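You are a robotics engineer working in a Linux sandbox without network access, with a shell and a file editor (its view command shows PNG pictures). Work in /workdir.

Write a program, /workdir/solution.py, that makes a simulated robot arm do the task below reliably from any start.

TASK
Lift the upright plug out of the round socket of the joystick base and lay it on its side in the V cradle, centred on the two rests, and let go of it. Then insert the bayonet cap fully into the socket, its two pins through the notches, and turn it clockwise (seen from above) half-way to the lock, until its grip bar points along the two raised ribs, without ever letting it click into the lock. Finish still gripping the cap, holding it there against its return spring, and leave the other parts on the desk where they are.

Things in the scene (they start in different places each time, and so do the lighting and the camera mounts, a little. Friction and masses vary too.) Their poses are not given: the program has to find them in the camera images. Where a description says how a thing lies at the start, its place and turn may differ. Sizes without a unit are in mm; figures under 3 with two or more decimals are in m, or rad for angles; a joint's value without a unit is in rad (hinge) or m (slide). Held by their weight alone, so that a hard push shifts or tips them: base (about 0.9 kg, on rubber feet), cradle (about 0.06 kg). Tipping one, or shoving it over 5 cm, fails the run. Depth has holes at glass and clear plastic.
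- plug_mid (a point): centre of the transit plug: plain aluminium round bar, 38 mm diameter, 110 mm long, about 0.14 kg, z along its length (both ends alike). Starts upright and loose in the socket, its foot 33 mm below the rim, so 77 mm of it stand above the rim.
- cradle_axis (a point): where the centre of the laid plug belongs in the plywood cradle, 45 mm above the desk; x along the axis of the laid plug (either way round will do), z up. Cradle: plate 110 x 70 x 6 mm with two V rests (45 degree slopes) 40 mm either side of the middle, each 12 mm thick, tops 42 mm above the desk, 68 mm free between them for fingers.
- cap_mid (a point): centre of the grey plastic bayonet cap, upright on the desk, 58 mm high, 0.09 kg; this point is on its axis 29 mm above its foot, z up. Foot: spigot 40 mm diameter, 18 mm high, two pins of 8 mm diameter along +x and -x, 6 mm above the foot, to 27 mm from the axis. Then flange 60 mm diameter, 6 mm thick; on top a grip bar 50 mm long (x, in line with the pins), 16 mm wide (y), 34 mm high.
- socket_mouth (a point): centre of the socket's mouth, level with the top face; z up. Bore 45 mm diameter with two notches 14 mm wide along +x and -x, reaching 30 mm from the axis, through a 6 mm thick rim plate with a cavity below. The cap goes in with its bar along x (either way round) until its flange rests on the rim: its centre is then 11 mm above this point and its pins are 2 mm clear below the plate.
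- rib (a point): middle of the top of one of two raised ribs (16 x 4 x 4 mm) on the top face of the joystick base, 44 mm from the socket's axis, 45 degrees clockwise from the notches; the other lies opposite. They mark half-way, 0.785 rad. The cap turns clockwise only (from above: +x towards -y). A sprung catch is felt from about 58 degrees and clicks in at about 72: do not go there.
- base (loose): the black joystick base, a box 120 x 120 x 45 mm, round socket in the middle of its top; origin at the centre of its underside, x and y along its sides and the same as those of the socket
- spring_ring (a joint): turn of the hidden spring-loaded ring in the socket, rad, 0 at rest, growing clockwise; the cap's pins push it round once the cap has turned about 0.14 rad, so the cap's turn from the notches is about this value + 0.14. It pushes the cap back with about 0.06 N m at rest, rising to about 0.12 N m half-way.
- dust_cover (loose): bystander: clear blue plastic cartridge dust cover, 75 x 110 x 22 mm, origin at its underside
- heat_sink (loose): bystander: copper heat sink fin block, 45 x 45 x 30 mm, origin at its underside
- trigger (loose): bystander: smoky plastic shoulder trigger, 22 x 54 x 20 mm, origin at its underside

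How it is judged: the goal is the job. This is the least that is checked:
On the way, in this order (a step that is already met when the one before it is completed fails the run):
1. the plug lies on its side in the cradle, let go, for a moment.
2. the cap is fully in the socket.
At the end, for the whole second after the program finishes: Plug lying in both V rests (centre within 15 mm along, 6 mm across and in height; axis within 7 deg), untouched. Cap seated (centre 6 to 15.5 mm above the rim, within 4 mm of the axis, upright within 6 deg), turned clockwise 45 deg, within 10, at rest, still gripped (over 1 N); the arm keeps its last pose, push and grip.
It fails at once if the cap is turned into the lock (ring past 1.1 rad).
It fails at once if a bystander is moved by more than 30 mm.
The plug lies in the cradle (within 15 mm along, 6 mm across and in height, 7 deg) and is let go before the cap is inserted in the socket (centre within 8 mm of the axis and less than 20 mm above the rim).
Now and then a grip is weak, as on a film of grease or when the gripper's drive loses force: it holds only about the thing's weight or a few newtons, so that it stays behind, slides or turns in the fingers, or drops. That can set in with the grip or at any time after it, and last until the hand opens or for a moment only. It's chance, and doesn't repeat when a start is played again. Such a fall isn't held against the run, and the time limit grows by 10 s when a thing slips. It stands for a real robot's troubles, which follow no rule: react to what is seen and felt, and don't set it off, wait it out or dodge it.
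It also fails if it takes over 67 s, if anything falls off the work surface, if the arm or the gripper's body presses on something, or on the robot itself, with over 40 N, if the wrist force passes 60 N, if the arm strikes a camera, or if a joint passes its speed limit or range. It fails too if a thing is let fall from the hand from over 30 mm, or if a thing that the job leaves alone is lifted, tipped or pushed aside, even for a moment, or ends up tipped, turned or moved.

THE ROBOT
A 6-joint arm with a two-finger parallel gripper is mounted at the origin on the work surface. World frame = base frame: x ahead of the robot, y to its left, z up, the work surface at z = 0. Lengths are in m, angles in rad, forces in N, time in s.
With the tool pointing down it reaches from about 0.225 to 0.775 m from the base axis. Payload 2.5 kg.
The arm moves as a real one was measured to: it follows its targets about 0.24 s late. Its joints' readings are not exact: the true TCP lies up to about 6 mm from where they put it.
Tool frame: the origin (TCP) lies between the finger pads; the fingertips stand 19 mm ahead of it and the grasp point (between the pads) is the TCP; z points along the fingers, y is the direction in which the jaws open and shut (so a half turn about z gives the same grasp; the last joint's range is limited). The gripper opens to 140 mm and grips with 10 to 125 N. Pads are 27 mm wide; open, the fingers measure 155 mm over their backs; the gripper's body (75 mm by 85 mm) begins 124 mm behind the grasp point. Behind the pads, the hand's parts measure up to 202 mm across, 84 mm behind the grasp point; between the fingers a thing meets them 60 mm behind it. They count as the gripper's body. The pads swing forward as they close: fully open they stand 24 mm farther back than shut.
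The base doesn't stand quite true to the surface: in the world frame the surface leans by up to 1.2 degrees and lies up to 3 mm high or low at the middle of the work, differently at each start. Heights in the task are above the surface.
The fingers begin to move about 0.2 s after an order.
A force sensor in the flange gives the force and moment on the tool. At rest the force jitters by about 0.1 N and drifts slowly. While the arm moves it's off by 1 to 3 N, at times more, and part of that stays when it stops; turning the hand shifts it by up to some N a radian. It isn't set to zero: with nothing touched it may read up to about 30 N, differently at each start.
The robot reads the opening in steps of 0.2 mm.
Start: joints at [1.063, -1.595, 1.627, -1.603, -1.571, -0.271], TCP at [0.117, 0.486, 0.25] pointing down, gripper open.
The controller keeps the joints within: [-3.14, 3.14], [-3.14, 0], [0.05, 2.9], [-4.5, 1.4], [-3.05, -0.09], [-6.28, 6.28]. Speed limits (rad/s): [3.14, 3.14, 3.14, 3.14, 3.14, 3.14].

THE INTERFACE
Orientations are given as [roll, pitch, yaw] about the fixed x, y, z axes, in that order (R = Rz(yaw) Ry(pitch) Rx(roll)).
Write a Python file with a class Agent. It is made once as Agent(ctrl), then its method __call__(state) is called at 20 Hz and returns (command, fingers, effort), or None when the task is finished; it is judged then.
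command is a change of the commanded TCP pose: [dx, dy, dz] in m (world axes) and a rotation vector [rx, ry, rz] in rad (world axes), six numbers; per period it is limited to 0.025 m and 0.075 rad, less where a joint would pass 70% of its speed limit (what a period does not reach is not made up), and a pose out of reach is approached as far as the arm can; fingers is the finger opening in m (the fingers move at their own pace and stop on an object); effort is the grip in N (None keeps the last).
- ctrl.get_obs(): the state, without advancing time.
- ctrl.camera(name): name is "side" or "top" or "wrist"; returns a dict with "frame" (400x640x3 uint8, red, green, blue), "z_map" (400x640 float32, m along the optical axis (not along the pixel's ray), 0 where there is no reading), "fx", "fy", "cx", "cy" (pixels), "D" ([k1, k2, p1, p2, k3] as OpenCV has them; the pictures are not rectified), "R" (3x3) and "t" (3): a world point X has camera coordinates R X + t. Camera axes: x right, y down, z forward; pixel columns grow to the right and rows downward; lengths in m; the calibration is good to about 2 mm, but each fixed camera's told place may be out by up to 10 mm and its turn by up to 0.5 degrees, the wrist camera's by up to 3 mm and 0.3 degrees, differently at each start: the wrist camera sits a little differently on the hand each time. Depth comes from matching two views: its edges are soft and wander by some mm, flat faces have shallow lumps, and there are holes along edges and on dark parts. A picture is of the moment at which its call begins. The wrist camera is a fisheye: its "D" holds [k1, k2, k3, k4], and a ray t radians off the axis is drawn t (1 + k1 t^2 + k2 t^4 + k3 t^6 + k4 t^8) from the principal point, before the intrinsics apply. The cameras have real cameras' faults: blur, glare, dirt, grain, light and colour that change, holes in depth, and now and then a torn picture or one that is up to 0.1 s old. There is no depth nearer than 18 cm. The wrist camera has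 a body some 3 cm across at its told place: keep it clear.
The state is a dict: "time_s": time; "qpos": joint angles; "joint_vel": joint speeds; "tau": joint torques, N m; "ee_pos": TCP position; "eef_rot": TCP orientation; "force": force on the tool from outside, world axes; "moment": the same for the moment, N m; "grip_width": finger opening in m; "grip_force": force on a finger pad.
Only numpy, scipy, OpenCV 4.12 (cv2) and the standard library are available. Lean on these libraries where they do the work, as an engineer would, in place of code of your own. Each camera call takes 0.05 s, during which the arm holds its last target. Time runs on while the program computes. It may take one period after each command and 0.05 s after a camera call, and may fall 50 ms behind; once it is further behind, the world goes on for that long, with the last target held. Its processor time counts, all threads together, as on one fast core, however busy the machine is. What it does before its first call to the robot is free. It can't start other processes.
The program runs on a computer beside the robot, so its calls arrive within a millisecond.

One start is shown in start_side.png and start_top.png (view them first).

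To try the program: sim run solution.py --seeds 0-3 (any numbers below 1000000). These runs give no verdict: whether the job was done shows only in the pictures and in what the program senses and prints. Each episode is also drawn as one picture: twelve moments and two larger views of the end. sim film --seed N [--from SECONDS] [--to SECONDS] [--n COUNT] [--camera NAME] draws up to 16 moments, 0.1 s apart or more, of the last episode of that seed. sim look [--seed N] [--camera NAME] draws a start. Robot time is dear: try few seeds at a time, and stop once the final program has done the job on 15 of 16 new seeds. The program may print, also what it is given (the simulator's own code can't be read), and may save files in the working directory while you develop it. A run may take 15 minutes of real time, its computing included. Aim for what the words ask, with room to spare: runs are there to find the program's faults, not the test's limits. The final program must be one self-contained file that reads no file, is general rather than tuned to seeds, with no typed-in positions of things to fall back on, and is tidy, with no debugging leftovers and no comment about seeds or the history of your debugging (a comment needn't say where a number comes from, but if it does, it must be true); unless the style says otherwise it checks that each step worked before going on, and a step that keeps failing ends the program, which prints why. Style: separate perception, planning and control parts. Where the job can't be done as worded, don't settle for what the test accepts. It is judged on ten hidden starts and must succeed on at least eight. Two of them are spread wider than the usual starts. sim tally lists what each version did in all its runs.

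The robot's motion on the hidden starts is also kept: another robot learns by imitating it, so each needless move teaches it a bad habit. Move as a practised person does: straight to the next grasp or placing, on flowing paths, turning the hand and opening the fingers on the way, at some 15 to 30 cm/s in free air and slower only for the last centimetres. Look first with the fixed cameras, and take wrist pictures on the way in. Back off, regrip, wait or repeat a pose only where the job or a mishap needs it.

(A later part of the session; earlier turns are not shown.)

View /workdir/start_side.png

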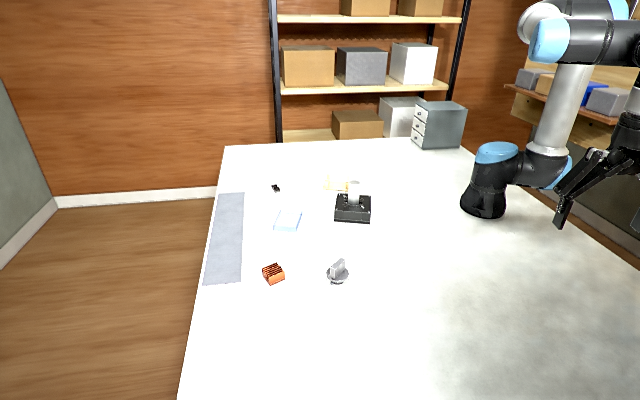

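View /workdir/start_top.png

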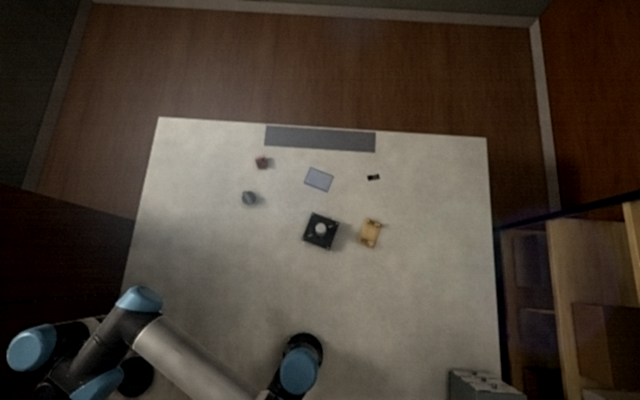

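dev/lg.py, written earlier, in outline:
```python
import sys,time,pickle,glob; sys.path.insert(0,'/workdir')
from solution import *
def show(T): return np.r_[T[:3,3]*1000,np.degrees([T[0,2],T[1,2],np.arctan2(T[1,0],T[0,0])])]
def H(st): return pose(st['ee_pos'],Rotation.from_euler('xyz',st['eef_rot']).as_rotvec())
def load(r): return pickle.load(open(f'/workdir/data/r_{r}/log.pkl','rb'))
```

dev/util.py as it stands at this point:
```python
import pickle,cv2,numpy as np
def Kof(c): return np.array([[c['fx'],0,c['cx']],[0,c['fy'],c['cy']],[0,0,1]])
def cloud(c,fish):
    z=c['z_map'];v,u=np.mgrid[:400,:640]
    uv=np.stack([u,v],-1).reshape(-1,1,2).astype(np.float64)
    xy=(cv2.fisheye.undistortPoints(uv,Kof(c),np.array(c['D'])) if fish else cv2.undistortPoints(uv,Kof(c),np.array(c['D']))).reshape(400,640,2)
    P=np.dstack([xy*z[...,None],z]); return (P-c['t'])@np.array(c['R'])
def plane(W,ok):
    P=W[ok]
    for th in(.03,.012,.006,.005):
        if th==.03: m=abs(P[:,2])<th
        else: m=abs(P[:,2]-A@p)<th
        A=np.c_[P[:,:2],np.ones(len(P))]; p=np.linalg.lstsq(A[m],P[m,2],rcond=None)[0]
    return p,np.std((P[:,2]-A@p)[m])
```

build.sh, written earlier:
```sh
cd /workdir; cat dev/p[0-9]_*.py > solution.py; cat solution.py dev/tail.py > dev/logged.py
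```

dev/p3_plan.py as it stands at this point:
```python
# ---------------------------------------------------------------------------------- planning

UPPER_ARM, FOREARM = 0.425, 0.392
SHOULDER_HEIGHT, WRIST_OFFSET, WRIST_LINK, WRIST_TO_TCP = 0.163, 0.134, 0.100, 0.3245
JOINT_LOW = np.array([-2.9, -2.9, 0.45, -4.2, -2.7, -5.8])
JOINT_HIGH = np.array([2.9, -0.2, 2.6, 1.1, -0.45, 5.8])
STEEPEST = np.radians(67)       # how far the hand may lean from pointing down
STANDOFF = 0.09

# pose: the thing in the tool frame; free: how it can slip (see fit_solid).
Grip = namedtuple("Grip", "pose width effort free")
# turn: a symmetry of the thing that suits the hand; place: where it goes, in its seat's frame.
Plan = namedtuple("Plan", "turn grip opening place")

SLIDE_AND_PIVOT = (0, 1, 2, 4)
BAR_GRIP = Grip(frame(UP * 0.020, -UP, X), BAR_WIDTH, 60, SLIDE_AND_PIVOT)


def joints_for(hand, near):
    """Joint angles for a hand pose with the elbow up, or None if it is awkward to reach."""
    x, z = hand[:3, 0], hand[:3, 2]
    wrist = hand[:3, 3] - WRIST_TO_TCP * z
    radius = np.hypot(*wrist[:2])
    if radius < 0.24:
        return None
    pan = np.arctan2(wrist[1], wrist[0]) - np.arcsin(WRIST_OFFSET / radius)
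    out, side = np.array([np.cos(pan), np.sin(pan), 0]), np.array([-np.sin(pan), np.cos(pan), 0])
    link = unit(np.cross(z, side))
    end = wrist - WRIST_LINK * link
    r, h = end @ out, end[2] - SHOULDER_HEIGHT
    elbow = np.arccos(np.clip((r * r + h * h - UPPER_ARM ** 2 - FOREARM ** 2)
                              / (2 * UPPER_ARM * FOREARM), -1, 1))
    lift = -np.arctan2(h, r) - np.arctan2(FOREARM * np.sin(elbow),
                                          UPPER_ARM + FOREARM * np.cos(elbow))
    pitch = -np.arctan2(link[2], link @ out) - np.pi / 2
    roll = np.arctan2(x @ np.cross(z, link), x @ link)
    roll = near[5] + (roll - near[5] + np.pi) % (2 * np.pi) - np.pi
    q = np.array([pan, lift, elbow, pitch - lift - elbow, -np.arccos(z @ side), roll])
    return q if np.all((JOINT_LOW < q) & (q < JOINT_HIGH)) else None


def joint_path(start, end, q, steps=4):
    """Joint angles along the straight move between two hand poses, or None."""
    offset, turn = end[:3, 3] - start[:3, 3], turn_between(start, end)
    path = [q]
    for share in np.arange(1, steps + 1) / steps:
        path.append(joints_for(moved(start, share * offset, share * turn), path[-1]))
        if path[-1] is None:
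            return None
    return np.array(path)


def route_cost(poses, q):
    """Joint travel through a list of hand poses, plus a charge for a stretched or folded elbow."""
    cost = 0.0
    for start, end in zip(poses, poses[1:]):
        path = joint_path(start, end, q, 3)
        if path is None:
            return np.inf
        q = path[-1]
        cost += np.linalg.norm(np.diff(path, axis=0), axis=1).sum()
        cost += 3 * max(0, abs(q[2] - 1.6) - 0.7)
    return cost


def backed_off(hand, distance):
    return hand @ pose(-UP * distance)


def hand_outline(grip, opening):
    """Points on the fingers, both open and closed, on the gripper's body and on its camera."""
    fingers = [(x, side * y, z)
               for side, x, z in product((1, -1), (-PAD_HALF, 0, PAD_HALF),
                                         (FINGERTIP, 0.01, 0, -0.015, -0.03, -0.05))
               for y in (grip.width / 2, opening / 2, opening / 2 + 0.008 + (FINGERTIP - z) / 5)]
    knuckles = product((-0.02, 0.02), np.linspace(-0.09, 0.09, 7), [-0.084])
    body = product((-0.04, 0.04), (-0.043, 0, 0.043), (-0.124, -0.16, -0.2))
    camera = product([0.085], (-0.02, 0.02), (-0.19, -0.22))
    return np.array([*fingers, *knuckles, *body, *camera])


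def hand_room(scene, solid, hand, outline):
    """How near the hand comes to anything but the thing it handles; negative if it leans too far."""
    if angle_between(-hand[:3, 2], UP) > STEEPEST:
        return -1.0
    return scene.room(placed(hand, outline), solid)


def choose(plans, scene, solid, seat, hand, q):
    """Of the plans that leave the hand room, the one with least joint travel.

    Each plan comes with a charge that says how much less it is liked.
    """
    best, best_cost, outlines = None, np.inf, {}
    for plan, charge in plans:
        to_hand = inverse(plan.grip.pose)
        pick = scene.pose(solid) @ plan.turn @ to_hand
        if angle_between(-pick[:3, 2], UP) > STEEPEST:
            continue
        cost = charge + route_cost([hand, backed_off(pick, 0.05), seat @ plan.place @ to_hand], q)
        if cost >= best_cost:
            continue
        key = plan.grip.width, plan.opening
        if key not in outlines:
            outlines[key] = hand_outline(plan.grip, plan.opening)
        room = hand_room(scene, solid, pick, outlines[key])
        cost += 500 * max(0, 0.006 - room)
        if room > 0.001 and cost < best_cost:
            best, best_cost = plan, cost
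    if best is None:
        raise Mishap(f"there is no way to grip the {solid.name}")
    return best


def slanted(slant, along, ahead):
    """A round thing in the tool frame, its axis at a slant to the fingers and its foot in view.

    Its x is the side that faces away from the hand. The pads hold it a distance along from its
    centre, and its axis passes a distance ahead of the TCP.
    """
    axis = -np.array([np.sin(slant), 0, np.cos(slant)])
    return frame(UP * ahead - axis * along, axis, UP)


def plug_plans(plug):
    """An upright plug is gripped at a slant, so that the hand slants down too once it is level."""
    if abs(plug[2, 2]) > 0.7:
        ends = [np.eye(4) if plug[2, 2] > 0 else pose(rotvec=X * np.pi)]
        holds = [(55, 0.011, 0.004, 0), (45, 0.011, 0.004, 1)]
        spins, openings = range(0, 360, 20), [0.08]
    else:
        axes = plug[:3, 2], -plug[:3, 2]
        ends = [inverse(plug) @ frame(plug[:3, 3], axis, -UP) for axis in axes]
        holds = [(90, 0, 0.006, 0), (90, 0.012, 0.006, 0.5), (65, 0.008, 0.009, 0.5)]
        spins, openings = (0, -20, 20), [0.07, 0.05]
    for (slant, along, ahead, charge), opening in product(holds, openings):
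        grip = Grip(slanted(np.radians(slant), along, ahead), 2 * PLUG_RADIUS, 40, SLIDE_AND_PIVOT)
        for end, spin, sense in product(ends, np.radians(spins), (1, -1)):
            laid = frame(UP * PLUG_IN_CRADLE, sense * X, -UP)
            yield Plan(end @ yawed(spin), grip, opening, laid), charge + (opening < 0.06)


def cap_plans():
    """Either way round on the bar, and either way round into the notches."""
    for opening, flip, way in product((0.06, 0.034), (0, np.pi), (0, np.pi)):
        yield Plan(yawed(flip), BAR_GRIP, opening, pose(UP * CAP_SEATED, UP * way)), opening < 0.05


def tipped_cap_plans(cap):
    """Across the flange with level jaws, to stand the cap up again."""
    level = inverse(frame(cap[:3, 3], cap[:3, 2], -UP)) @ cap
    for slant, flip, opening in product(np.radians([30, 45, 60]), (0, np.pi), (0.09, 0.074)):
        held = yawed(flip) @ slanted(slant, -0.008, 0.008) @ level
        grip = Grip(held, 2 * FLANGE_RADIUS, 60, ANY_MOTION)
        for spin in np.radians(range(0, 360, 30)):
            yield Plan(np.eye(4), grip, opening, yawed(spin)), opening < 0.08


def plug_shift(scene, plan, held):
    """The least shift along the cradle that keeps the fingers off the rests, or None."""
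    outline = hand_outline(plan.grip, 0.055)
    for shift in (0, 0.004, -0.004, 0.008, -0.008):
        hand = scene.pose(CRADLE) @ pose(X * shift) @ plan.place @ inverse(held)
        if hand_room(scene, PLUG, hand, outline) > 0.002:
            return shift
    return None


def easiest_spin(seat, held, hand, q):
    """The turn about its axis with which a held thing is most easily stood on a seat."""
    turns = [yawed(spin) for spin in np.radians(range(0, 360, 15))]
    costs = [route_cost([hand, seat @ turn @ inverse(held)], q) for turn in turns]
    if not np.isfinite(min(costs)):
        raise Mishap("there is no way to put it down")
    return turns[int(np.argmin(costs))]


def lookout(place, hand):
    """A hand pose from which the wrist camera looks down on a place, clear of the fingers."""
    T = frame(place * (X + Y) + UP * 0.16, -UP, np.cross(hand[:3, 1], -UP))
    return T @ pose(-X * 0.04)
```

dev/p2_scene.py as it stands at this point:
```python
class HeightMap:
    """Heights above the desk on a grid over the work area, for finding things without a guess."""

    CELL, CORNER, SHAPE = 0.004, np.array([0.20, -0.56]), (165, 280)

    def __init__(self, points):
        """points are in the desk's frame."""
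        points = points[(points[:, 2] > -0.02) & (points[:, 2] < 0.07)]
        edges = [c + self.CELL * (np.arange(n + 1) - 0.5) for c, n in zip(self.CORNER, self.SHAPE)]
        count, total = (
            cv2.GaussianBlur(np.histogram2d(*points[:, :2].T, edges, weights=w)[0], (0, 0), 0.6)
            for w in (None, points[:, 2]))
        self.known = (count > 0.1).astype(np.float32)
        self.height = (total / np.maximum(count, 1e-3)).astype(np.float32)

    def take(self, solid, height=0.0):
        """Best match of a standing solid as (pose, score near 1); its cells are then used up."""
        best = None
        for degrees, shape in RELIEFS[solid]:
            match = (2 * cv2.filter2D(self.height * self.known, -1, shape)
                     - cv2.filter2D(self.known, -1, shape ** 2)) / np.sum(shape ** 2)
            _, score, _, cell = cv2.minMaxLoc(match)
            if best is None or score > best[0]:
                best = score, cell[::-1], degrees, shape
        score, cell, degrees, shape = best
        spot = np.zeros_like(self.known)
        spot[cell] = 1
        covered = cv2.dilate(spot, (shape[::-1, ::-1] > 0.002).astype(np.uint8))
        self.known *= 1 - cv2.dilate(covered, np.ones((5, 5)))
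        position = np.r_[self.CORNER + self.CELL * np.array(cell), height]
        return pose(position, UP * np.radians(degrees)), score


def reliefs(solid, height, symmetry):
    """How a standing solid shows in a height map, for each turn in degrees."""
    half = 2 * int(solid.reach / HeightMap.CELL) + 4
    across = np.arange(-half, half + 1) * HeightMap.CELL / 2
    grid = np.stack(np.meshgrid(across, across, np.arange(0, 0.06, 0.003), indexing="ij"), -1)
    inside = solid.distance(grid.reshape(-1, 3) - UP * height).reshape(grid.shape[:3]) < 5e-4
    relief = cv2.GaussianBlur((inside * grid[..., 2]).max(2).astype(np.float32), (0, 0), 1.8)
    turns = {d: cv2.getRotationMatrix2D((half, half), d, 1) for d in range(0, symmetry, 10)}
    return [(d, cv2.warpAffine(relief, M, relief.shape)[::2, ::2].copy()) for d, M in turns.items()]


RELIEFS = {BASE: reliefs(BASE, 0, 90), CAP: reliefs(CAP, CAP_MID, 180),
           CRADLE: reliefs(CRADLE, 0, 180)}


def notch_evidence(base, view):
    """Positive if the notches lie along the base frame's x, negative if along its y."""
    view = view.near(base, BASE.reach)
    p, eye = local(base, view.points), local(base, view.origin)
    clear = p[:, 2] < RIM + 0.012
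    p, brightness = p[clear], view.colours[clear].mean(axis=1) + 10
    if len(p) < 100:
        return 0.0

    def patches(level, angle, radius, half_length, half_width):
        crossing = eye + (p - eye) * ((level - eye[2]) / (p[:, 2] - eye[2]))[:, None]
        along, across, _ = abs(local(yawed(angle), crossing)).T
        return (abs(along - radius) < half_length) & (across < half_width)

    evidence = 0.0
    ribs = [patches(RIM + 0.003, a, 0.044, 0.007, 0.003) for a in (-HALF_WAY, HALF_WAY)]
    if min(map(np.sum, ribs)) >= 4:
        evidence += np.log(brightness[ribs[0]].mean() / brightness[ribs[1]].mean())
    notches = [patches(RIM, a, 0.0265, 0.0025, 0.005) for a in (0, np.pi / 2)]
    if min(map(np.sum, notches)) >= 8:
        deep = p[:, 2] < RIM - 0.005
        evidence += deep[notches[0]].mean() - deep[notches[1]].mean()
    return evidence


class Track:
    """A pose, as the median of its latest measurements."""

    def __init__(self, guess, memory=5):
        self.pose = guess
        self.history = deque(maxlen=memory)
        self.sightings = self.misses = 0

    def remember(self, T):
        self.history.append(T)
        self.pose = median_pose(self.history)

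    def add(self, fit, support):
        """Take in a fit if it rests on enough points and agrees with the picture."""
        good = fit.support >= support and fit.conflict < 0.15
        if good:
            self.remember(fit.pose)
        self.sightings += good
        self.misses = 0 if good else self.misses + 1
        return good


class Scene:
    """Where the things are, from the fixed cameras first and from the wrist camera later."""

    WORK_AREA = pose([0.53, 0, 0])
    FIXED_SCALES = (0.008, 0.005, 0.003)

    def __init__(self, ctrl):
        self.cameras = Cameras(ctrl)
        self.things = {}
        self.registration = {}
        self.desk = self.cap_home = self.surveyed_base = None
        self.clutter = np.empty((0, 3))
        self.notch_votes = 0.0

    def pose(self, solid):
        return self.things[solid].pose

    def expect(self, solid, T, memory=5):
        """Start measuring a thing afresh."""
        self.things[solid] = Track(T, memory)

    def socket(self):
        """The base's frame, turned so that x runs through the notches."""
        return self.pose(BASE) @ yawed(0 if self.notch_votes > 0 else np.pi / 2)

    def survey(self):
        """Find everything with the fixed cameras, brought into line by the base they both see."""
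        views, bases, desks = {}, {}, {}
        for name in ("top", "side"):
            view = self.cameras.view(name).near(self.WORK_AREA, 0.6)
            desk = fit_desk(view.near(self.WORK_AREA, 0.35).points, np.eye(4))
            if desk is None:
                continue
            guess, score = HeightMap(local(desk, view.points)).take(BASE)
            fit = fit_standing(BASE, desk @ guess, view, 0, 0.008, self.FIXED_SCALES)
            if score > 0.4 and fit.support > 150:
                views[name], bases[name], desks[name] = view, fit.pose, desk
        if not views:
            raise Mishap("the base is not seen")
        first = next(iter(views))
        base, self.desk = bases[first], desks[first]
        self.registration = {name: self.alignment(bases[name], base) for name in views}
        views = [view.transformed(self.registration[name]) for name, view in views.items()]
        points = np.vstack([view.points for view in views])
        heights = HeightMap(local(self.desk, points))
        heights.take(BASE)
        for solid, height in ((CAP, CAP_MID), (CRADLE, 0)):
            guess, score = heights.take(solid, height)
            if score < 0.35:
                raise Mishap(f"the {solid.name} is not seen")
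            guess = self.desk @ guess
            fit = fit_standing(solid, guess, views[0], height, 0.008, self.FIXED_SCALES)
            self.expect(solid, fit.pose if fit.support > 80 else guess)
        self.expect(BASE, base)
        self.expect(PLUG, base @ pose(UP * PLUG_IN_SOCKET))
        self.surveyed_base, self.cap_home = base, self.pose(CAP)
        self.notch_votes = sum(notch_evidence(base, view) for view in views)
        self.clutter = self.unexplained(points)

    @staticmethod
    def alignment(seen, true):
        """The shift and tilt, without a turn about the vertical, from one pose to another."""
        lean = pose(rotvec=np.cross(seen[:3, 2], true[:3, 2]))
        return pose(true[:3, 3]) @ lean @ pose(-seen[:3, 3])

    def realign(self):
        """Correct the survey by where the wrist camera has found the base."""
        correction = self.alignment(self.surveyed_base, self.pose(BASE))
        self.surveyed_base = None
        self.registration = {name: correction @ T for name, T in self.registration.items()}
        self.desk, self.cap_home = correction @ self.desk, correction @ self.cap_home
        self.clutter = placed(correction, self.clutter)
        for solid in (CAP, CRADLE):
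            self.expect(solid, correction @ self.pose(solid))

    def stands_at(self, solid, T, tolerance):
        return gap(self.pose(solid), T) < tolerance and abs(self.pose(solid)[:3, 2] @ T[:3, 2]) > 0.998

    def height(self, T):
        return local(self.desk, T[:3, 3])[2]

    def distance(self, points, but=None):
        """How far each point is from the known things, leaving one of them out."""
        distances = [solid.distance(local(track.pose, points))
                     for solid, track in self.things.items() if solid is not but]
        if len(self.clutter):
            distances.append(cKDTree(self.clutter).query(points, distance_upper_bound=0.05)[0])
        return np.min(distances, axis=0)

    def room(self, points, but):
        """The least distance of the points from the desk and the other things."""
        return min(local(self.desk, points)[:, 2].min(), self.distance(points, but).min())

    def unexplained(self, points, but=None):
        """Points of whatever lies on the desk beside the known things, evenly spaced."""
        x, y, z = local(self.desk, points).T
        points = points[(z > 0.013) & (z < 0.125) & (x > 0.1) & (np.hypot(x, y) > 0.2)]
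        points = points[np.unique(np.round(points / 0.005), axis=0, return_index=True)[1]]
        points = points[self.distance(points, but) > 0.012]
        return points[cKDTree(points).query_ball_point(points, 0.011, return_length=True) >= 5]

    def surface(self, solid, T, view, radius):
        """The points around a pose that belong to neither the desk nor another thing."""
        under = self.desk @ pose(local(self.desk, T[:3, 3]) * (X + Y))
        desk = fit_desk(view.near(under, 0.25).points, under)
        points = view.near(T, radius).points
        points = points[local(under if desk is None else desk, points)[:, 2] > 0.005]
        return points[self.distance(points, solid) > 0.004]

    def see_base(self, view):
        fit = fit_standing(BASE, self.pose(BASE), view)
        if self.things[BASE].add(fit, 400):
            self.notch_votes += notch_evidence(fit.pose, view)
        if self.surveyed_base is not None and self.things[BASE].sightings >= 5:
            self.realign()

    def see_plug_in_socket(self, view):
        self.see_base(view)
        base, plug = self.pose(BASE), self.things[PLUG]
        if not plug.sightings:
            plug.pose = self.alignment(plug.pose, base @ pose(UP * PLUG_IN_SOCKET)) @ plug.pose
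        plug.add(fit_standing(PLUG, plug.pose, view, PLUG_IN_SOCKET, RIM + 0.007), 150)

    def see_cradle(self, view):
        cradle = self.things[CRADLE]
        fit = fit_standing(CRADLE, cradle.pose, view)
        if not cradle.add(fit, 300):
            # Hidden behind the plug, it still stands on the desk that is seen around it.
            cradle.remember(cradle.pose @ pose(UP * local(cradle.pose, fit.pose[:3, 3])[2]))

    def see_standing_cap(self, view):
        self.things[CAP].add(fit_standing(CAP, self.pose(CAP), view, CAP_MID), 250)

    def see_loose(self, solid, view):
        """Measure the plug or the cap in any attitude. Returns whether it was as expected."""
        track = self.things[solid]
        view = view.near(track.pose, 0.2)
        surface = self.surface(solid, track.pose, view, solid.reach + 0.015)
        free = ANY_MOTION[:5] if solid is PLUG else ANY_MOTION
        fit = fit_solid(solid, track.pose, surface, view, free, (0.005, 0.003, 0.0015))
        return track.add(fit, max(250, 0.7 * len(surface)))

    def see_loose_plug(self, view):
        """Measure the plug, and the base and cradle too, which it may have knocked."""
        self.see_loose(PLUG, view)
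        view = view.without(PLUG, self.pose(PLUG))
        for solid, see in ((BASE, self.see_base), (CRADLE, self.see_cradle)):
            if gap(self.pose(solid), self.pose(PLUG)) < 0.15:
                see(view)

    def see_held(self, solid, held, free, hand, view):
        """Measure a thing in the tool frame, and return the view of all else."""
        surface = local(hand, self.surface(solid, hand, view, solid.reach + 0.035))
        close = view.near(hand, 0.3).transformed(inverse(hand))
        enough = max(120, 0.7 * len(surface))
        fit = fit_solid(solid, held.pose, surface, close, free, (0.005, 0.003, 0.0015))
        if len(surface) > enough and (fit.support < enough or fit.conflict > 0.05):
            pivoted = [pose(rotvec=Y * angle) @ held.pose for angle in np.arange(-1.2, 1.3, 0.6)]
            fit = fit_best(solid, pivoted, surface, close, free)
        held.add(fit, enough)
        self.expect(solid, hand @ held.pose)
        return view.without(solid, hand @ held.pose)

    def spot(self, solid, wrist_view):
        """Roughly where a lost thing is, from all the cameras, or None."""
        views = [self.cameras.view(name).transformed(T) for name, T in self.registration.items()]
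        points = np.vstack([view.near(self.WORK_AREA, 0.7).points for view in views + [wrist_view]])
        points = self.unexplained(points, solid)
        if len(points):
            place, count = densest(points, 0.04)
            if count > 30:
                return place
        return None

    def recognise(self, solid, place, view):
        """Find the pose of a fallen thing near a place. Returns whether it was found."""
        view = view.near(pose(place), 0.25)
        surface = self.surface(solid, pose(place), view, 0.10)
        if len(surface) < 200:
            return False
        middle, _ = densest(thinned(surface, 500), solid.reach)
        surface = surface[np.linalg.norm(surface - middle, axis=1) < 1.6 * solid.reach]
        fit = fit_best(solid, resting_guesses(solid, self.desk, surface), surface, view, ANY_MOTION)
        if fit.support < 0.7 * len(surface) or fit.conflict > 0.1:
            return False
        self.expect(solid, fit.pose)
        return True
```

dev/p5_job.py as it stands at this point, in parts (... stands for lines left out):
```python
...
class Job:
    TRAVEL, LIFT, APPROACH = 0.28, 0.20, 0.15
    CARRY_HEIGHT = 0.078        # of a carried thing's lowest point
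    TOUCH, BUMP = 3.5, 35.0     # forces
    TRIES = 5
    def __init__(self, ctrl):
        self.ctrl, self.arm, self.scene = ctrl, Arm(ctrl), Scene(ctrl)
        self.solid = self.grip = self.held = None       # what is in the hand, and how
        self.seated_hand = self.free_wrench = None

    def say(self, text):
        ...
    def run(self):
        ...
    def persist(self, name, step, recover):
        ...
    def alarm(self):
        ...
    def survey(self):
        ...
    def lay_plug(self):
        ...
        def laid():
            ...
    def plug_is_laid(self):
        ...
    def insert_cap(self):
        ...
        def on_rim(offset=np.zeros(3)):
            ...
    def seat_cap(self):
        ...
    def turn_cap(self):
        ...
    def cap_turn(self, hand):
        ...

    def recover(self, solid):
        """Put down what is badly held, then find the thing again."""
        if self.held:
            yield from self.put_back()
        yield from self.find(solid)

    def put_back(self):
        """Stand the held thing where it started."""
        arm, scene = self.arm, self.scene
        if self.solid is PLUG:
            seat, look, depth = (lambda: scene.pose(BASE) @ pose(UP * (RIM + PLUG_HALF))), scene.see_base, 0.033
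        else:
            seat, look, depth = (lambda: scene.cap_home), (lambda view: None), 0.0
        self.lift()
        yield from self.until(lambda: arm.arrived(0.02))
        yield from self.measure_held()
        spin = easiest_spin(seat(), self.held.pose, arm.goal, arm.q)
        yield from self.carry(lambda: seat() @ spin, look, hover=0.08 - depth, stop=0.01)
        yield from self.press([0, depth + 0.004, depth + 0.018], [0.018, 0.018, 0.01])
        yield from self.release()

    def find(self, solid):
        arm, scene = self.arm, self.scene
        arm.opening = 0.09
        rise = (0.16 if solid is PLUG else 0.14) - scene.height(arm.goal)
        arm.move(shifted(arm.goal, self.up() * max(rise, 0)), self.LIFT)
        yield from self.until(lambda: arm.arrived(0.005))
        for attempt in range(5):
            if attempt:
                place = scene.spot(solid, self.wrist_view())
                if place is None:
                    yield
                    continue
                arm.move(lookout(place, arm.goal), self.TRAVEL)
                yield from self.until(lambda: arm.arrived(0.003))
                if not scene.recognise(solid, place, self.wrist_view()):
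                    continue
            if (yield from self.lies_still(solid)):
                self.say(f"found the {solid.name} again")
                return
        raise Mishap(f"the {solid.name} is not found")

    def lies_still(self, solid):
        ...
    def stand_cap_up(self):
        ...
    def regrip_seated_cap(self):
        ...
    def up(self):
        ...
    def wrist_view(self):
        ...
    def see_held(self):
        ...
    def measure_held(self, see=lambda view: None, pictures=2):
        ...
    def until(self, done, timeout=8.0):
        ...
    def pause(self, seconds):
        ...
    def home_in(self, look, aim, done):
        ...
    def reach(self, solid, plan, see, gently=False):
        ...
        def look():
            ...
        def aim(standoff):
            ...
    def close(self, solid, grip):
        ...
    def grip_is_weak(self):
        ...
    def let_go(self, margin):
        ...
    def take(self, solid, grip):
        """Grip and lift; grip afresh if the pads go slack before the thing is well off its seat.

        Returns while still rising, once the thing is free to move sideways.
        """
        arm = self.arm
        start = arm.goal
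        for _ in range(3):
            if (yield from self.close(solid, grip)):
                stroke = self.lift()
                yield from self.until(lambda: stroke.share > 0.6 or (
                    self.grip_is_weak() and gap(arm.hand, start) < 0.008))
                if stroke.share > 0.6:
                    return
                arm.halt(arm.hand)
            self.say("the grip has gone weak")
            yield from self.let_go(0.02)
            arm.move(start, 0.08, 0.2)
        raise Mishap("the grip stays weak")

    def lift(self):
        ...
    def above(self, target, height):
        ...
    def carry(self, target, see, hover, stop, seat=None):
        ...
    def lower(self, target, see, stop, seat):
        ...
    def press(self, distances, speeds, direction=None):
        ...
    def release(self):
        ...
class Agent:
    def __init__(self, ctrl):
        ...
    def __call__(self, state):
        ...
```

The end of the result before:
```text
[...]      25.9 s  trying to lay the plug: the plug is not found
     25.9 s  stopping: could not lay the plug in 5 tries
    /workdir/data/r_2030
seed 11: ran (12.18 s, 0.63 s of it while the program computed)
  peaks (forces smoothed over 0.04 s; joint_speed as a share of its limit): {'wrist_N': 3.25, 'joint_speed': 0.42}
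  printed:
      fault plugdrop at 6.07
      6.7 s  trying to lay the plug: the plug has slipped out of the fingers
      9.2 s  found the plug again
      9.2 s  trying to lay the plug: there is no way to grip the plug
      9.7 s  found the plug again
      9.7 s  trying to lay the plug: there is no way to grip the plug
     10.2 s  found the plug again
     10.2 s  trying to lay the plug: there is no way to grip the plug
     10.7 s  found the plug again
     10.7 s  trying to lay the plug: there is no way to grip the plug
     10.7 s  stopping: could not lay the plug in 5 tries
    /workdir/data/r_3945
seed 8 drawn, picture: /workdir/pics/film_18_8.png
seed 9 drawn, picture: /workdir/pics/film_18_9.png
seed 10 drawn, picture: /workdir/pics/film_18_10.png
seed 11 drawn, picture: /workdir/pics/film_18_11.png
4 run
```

```bash
cd /workdir; cat > dev/last.py <<'E'
import sys; sys.path.insert(0,'/workdir/dev')
from lg import *
from util import cloud
rows=[]
for r in sys.argv[1:]:
    P=pics(r)[-3:]; row=[]
    for n,st,c in P:
        f=c['frame'][:,:,::-1].astype(float); box={'wrist':(90,290,200,440),'side':(160,320,210,402),'top':(130,290,220,412)}[n]
        f=f[box[0]:box[1],box[2]:box[3]]; f=np.clip(f*150/f.mean(),0,255).astype(np.uint8); row.append(cv2.resize(f,(480,400),interpolation=cv2.INTER_CUBIC))
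        if n=='wrist':
            h=cloud(c,True)[...,2]; im=cv2.applyColorMap(np.clip((h+.01)/.14*255,0,255).astype(np.uint8),cv2.COLORMAP_TURBO); im[c['z_map']==0]=0
            row.append(cv2.resize(im[box[0]:box[1],box[2]:box[3]],(480,400)))
    rows.append(np.hstack(row))
cv2.imwrite('/workdir/pics/a.png',np.vstack(rows))
E
python3 dev/last.py 302 2030 3945; for r in 302 3945 2447; do python3 dev/lg.py fits $r 7 11 | grep plug | tail -3; done; python3 dev/lg.py log 2447 22.7 23.4
```

View /workdir/pics/a.png

```bash
cd /workdir; sim film --seed 10 --from 6.3 --to 13 --n 12 --camera side
```

```text
10.12 ['plug'] [ 583.4 -287.6   23.7   56.7    8.4  -92.3] 938 0.00 
10.53 ['plug'] [ 582.8 -287.6   23.7   56.7    8.3  -87.6] 927 0.00 
10.62 ['plug'] [ 582.  -287.6   23.6   56.7    8.1  -89.2] 883 0.00 
10.06 ['plug'] [ 516.  -220.    18.6  -30.8   48.3  -46. ] 996 0.00 
10.46 ['plug'] [ 516.3 -220.    18.6  -30.9   48.2  -47.5] 983 0.00 
10.56 ['plug'] [ 515.9 -219.9   18.6  -30.8   48.3  -47.3] 1002 0.00 
10.66 ['plug'] [ 379.6 -211.    25.3  -55.9  -12.4 -167.6] 1115 0.00 
10.81 ['plug'] [ 378.9 -210.9   25.4  -55.9  -12.5 -167.4] 1190 0.00 
10.96 ['plug'] [ 379.1 -210.9   25.3  -55.9  -12.7 -167.6] 1214 0.00 
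22.71 [575.7 261.   51. ] [ 0.   0.  -0.4] yaw 66.0 [-2.7 -3.5 -3.5] mz 0.031 w 37.7 g 0.0 cpu 0
22.76 [575.7 261.   50.9] [ 0.   0.  -0.2] yaw 66.0 [-2.7 -3.2 -2.9] mz 0.035 w 25.1 g 0.0 cpu 0
22.81 [575.8 261.   50.9] [-0.1 -0.   0. ] yaw 66.0 [-5.6 -4.   7.3] mz 0.027 w 13.8 g 52.9 cpu 0
22.86 [575.9 261.   51.1] [-0.2 -0.   1. ] yaw 66.0 [-2.7 -3.3  0.1] mz 0.037 w 13.6 g 60.5 cpu 0
22.91 [575.9 261.   51.1] [-0.2  0.   3.8] yaw 66.0 [-3.2 -3.5  0.1] mz 0.036 w 13.6 g 60.6 cpu 0
22.96 [575.9 261.   51.1] [-0.1  0.1  8.7] yaw 66.0 [-2.7 -3.1 -2.4] mz 0.038 w 13.6 g 60.3 cpu 0
23.01 [575.7 261.   51.2] [ 0.1  0.2 15.6] yaw 66.0 [-3.3 -2.9 -4.4] mz 0.024 w 13.6 g 60.2 cpu 1
23.06 [575.6 261.   52. ] [ 0.4  0.4 23.6] yaw 66.0 [-3.4 -3.  -4.6] mz 0.012 w 14.8 g 29.9 cpu 0
23.11 [575.5 261.   53.7] [0. 0. 0.] yaw 66.0 [-3.5 -3.3 -5.5] mz 0.027 w 15.5 g 12.2 cpu 0
23.16 [575.5 261.1  56.8] [ 0.  -0.1 -3. ] yaw 66.0 [-3.6 -3.6 -6.4] mz 0.028 w 15.7 g 10.3 cpu 0
23.21 [575.9 261.2  60.1] [-0.4 -0.2 -6.4] yaw 66.0 [-3.7 -2.4 -3.6] mz 0.012 w 15.7 g 10.0 cpu 0
23.26 [576.2 261.3  60.7] [-0.7 -0.2 -7. ] yaw 66.0 [-3.3 -2.1 -3.5] mz 0.005 w 15.7 g 10.0 cpu 0
23.31 [575.9 261.2  59.4] [-0.4 -0.2 -5.7] yaw 66.0 [-2.7 -2.2 -4.2] mz 0.017 w 15.7 g 10.0 cpu 0
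23.36 [575.8 261.1  58. ] [-0.2 -0.1 -4.7] yaw 66.0 [-3.3 -2.3 -4.4] mz 0.010 w 25.5 g 0.0 cpu 0
```

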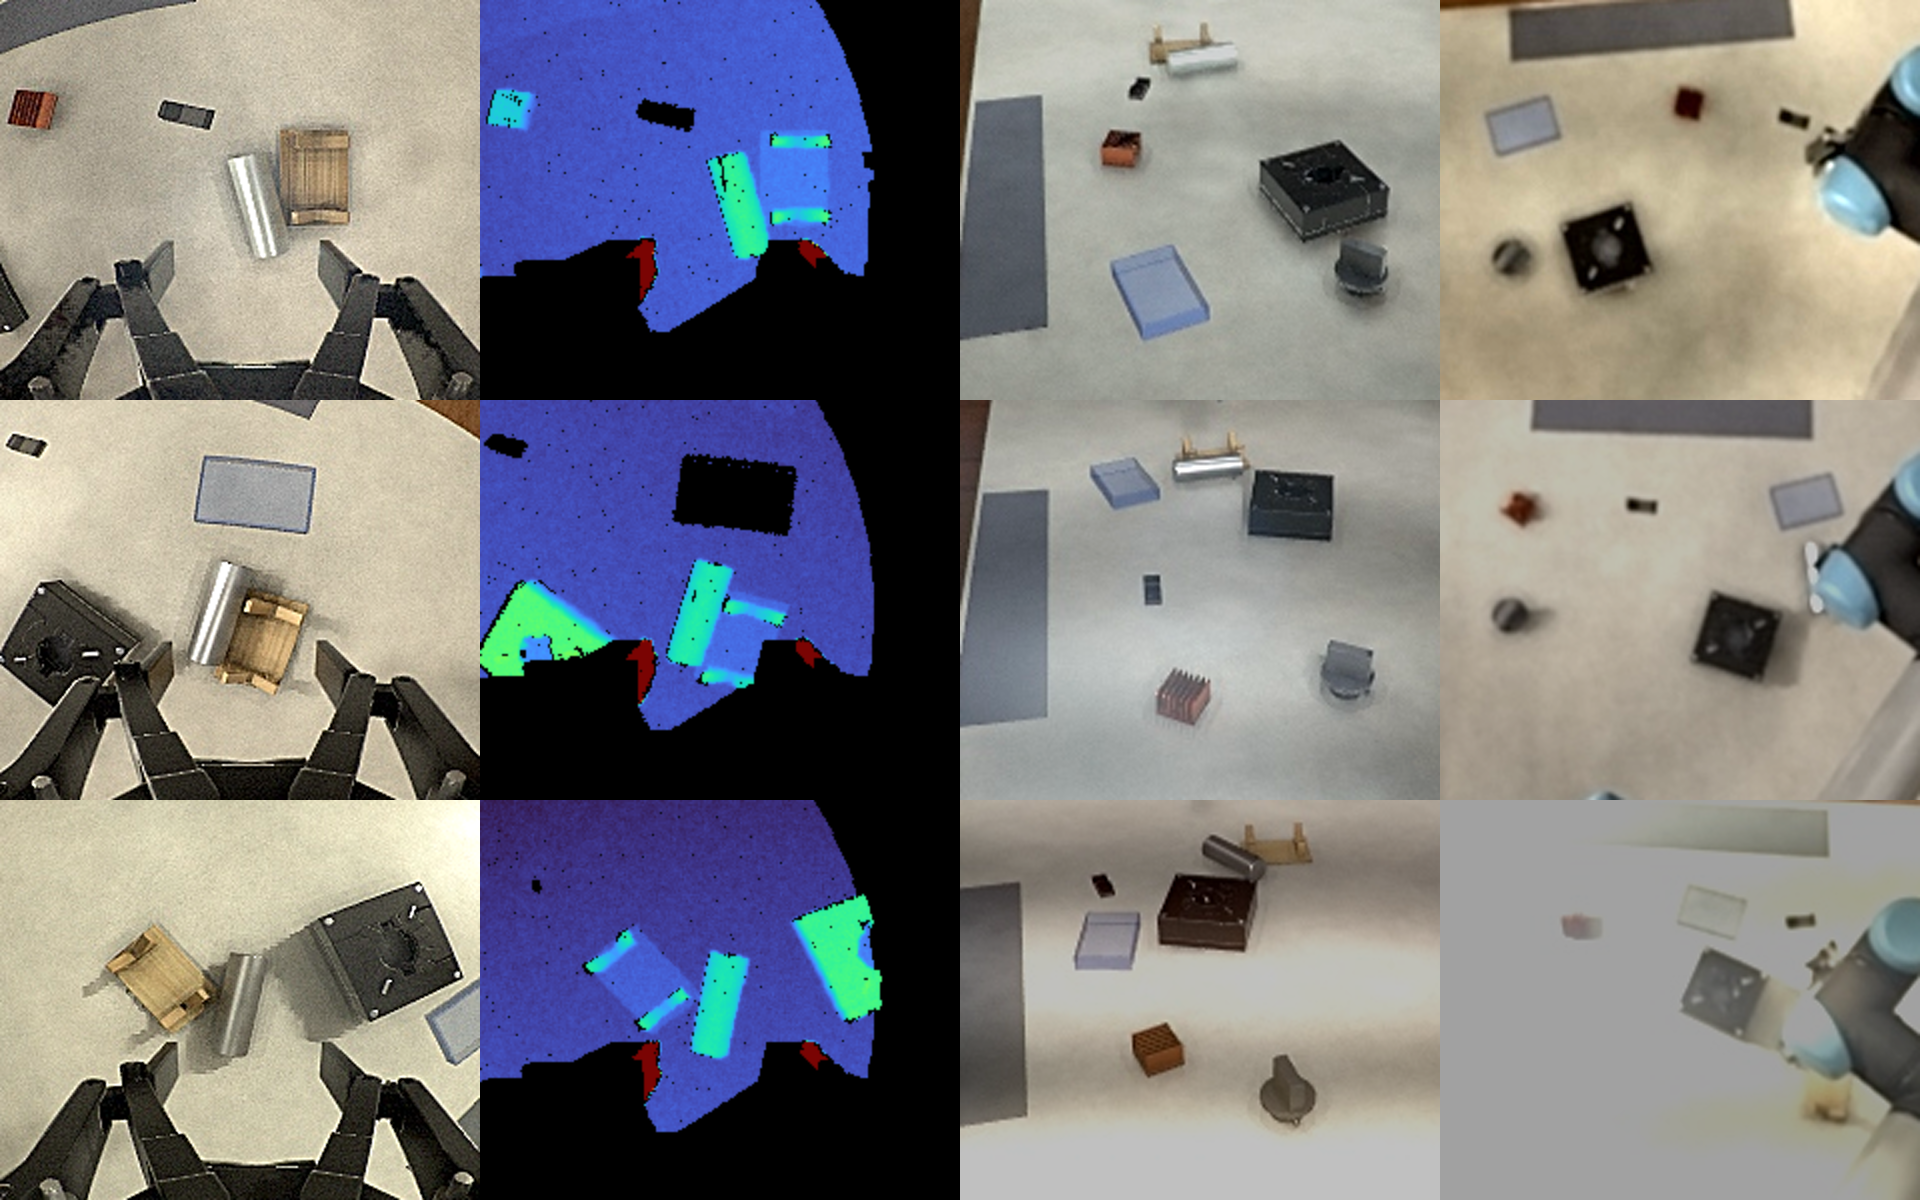

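```text
picture: /workdir/pics/part_0_10.png
```

```bash
cd /workdir; cat > dev/a4.py <<'E'
import sys; sys.path.insert(0,'dev')
from lg import *
from util import cloud
L=[]
for i in (0,1,2,3):
    d=pickle.load(open(f'data/s{i}.pkl','rb')); L.append((d['st'],d['wrist']))
d=pickle.load(open('data/e_0.006.pkl','rb')); L+=[(st,c) for t,st,c in d['pics'] if t in('base_hi','cap_far','closed')]
L+=[(st,c) for n,st,c in pics(302)[-6:] if n=='wrist'][:2]
for st,c in L:
    p=local(H(st),cloud(c,True)[c['z_map']>0]); w=st['grip_width']
    m=(abs(p[:,0])<.02)&(abs(abs(p[:,1])-w/2-.004)<.012)&(p[:,2]<.03)&(p[:,2]>-.05); q=p[m]*1000
    s=q[q[:,2]>np.percentile(q[:,2],70)]
    print(round(w,3),len(q),np.percentile(q[:,2],[50,90,97]),'x',np.percentile(s[:,0],[10,50,90]),'y',np.percentile(abs(s[:,1])-w*500,[5,50,95]))
E
python3 dev/a4.py
```

```text
0.14 346 [-21.9 -11.   -1.7] x [-9.2  1.5 10. ] y [-1.5  1.1  8.8]
0.14 325 [-21.3 -10.1  -1.5] x [-11.4  -0.1   9.9] y [-2.2  1.5  7.3]
0.14 373 [-21.3 -10.   -3.6] x [-12.    0.3  10.3] y [-1.6  0.9  6.9]
0.14 337 [-21.8 -10.4  -0.1] x [-10.5   2.5  11.2] y [-0.8  0.2  8.9]
0.08 221 [-13.1   6.7  16.2] x [-5.6  9.1 11.1] y [-1.4  0.9  7.7]
0.08 235 [-13.6   8.   13.8] x [-4.5  8.8 11.4] y [-1.5  1.   7.8]
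0.06 193 [-12.4   8.2  19. ] x [-4.3  9.2 11. ] y [-1.   1.5  8.4]
0.06 199 [-10.9   7.1  13.4] x [-3.5  9.8 11.1] y [-1.   1.7  8.8]
0.016 142 [-13.   11.   21.6] x [ 9.5 10.8 11.3] y [0.8 3.7 8.1]
0.016 144 [-13.2   9.3  14.9] x [ 9.2 11.  11.4] y [-0.2  3.5  8.9]
0.09 286 [-16.    2.6  11.9] x [-7.8  7.7 12.3] y [-0.6  1.1 10.4]
0.09 275 [-16.7   4.1  13.1] x [-9.4  7.2 12.6] y [-0.6  1.3  5.5]
```

```bash
cd /workdir; python3 - <<'E'
s=open('dev/p3_plan.py').read()
a=s.index("    fingers = [(x, side"); b=s.index("    knuckles =")
s=s[:a]+'''    fingers = [(x, side * (width / 2 + back * (0.009 + behind / 5)), fingertip(width) - behind)
               for side, width, back, x, behind in product(
                   (1, -1), (grip.width, opening), (0, 1), (-PAD_HALF, 0, PAD_HALF),
                   (0, 0.008, 0.018, 0.03, 0.045, 0.065))]
'''+s[b:]
s=s.replace('''def hand_outline''','''def fingertip(opening):
    """How far the fingertips stand ahead of the TCP: they swing back as the fingers open."""
    return FINGERTIP - 0.024 * (opening / 0.14) ** 2.7


def hand_outline''')
s=s.replace('''BAR_WIDTH, 60, SLIDE_AND_PIVOT)
''','''BAR_WIDTH, 60, SLIDE_AND_PIVOT)
END_GRIP = Grip(frame(-UP * 0.005, Y, UP), 2 * PLUG_HALF, 40, (0, 1))
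''')
a=s.index("def plug_plans"); b=s.index("def cap_plans")
s=s[:a]+'''def plug_plans(plug):
    """An upright plug is gripped at a slant, so that the hand slants down too once it is level.

    A fallen one is gripped from above: across its middle, or end to end if that is hemmed in.
    """
    def across(slant, along, ahead):
        return Grip(slanted(np.radians(slant), along, ahead), 2 * PLUG_RADIUS, 40, SLIDE_AND_PIVOT)

    if abs(plug[2, 2]) > 0.7:
        ends = [np.eye(4) if plug[2, 2] > 0 else pose(rotvec=X * np.pi)]
        spins = range(0, 360, 20)
        holds = [(across(55, 0.011, 0.004), 0.08, 0), (across(45, 0.011, 0.004), 0.08, 1)]
    else:
        ends = [inverse(plug) @ frame(plug[:3, 3], way * plug[:3, 2], -UP) for way in (1, -1)]
        spins = (0, -15, 15, -30, 30)
        holds = [(across(90, 0, 0.006), 0.07, 0), (END_GRIP, 0.136, 0.5)]
        holds += [(across(90, along, 0.006), 0.052, 1) for along in (0, 0.015, -0.015)]
    for (grip, opening, charge), end, spin, way in product(holds, ends, np.radians(spins), (1, -1)):
        laid = frame(UP * PLUG_IN_CRADLE, way * X, -UP)
        yield Plan(end @ yawed(spin), grip, opening, laid), charge


'''+s[b:]
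s=s.replace("hand_outline(plan.grip, 0.055)","hand_outline(plan.grip, plan.grip.width + 0.02)")
s=s.replace("""        cost = charge + route_cost([hand, backed_off(pick, 0.05), seat @ plan.place @ to_hand], q)
""","""        cost = charge + route_cost([hand, backed_off(pick, 0.05), seat @ plan.place @ to_hand], q)
""").replace("""        cost += 500 * max(0, 0.006 - room)
""","""        cost += 500 * max(0, 0.005 - room)
""")
open('dev/p3_plan.py','w').write(s)

s=open('dev/p2_scene.py').read()
a=s.index("    def surface(self"); b=s.index("    def see_base")
s=s[:a]+'''    def surface(self, solid, T, view, radius):
        """The points around a pose that belong to neither the desk nor another thing."""
        under = self.desk @ pose(local(self.desk, T[:3, 3]) * (X + Y))
        desk = fit_desk(view.near(under, 0.25).points, under)
        points = view.near(T, radius).points
        points = points[local(under if desk is None else desk, points)[:, 2] > 0.005]
        return points[self.distance(points, solid) > 0.004]

'''+s[b:]
a=s.index("    def spot(self")
s=s[:a]+'''    def all_points(self, wrist_view):
        """Fresh pictures from the fixed cameras, together with one from the wrist."""
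        views = [self.cameras.view(name).transformed(T) for name, T in self.registration.items()]
        return np.vstack([view.near(self.WORK_AREA, 0.7).points for view in views + [wrist_view]])

    def spot(self, solid, wrist_view):
        """Roughly where a lost thing is, or None."""
        points = self.unexplained(self.all_points(wrist_view), solid)
        if len(points):
            place, count = densest(points, 0.04)
            if count > 30:
                return place
        return None

    def recognise(self, solid, place, view):
        """Find the pose of a fallen thing near a place. Returns whether it was found."""
        close = view.near(pose(place), 0.25)
        surface = self.surface(solid, pose(place), close, 0.10)
        if len(surface) < 200:
            return False
        middle, _ = densest(thinned(surface, 500), 0.03)
        surface = surface[np.linalg.norm(surface - middle, axis=1) < 1.7 * solid.reach]
        fit = fit_best(solid, resting_guesses(solid, self.desk, surface), surface, close, ANY_MOTION)
        around = np.sum(solid.distance(local(fit.pose, surface)) < 0.012)
        if fit.support < max(250, 0.7 * around) or fit.conflict > 0.1:
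            return False
        self.expect(solid, fit.pose)
        if gap(fit.pose, self.pose(CRADLE)) < 0.2 and solid is PLUG:
            self.refind_cradle(view.without(PLUG, fit.pose))
        return True

    def refind_cradle(self, view):
        """The cradle is light enough for the falling plug to shift it."""
        points = self.all_points(view)
        points = points[np.linalg.norm(points - self.pose(CRADLE)[:3, 3], axis=1) < 0.16]
        points = points[self.distance(points, CRADLE) > 0.008]
        guess, score = HeightMap(local(self.desk, points)).take(CRADLE)
        if score > 0.35:
            self.expect(CRADLE, self.desk @ guess)
            self.see_cradle(view)


'''
s=s.replace("""        return track.add(fit, max(250, 0.7 * len(surface)))""","""        around = np.sum(solid.distance(local(fit.pose, surface)) < 0.012)
        return track.add(fit, max(250, 0.8 * around))""")
open('dev/p2_scene.py','w').write(s)

s=open('dev/p5_job.py').read()
a=s.index("    def put_back"); b=s.index("    def find(self")
s=s[:a]+'''    def put_back(self):
        """Stand the held thing where it started; a plug gripped lying goes back to where it lay."""
        arm, scene = self.arm, self.scene
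        self.lift()
        yield from self.until(lambda: arm.arrived(0.02))
        yield from self.measure_held()
        if self.solid is PLUG and abs(self.taken_from[2, 2]) < 0.7:
            yield from self.carry(lambda: self.taken_from, lambda view: None, hover=0.07, stop=0.008)
            yield from self.press([0.004, 0.016], [0.018, 0.008])
        elif self.solid is PLUG:
            on_rim = pose(UP * (RIM + PLUG_HALF))
            on_rim = on_rim @ easiest_spin(scene.pose(BASE) @ on_rim, self.held.pose, arm.goal, arm.q)
            scene.expect(BASE, scene.pose(BASE))
            yield from self.carry(lambda: scene.pose(BASE) @ on_rim, scene.see_base, 0.04, 0.005)
            yield from self.press([0.008, 0.012, 0.032, 0.036, 0.044],
                                  [0.012, 0.025, 0.025, 0.008, 0.008])
        else:
            home = scene.cap_home @ easiest_spin(scene.cap_home, self.held.pose, arm.goal, arm.q)
            yield from self.carry(lambda: home, lambda view: None, hover=0.08, stop=0.008)
            yield from self.press([0.004, 0.016], [0.018, 0.008])
        yield from self.release()

'''+s[b:]
s=s.replace("        start = arm.goal\n","        start, self.taken_from = arm.goal, arm.goal @ grip.pose\n")
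s=s.replace("self.seated_hand = self.free_wrench = None","self.taken_from = self.seated_hand = self.free_wrench = None")
open('dev/p5_job.py','w').write(s)
E
cat > dev/t3.py <<'E'
import sys; sys.path.insert(0,'/workdir/dev')
from lg import *
class C:
    def __init__(s,P): s.P=P; s.cur={n:c for n,st,c in P[:2]}; s.st=P[0][1]
    def camera(s,n): return s.cur[n]
    def get_obs(s): return s.st
for r in sys.argv[2:]:
    solid={'plug':PLUG,'cap':CAP}[sys.argv[1]]
    P=pics(r); c=C(P); j=Job(c); s=j.scene; s.survey()
    for n,st,d in P[2:10]:
        c.cur[n]=d; c.st=st; s.see_plug_in_socket(j.wrist_view())
    for n,st,d in P[-3:]: c.cur[n]=d; c.st=st
    t=time.process_time(); v=j.wrist_view(); place=s.spot(solid,v); old=s.pose(CRADLE)
    ok=s.recognise(solid,place,v); print(r,place*1000,ok,show(s.pose(solid)),'cradle',show(old),show(s.pose(CRADLE)),s.see_loose(solid,v),time.process_time()-t)
    try:
        plans=plug_plans(s.pose(PLUG)) if solid is PLUG else tipped_cap_plans(s.pose(CAP))
        plan=choose(plans,s,solid,s.pose(CRADLE) if solid is PLUG else s.cap_home,j.arm.hand,j.arm.q); pick=s.pose(solid)@plan.turn@inverse(plan.grip.pose)
        print('   ',plan.grip.width,plan.opening,show(pick),hand_room(s,solid,pick,hand_outline(plan.grip,plan.opening))*1000,solid is PLUG and plug_shift(s,plan,plan.grip.pose),time.process_time()-t)
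    except Mishap as e: print(e)
E
sh dev/build.sh; OPENBLAS_NUM_THREADS=1 python3 dev/t3.py plug 302 2030 3945
```

```text
302 [ 601.1 -272.7   37.3] True [ 583.3 -287.5   23.7   56.7    8.4  167.1] cradle [ 602.8 -337.7    7.5   -0.2    0.5  167. ] [ 606.4 -346.9    5.9    0.3    0.7  175.3] True 0.33550113000000015
    0.11 0.136 [ 583.1 -287.6   18.7   -0.3   -0.   -81.5] 4.833119360061278 0 0.433054563
2030 [ 621.4 -263.    30.9] False [ 483.2 -117.4   73.2    0.8   -0.3   74.5] cradle [ 558.  -258.5    3.9    0.8   -0.5   17.3] [ 558.  -258.5    3.9    0.8   -0.5   17.3] False 0.2140627949999998
    0.038 0.08 [ 484.2 -114.3   86.5  -13.   -45.1   75.7] 13.823780510332542 0 0.27594665299999965
3945 [ 507.6 -202.4   34.9] True [ 516.2 -220.5   18.7  -30.6   48.5  -59.3] cradle [ 439.7 -252.     2.9   -0.7    0.4  169.1] [ 440.2 -253.    -0.6   -0.9    0.8  172.6] True 0.3258283549999996
    0.11 0.136 [ 516.3 -220.6   13.7    0.5   -0.8 -147.8] 3.2041836750210386 0 0.4140803799999997
```

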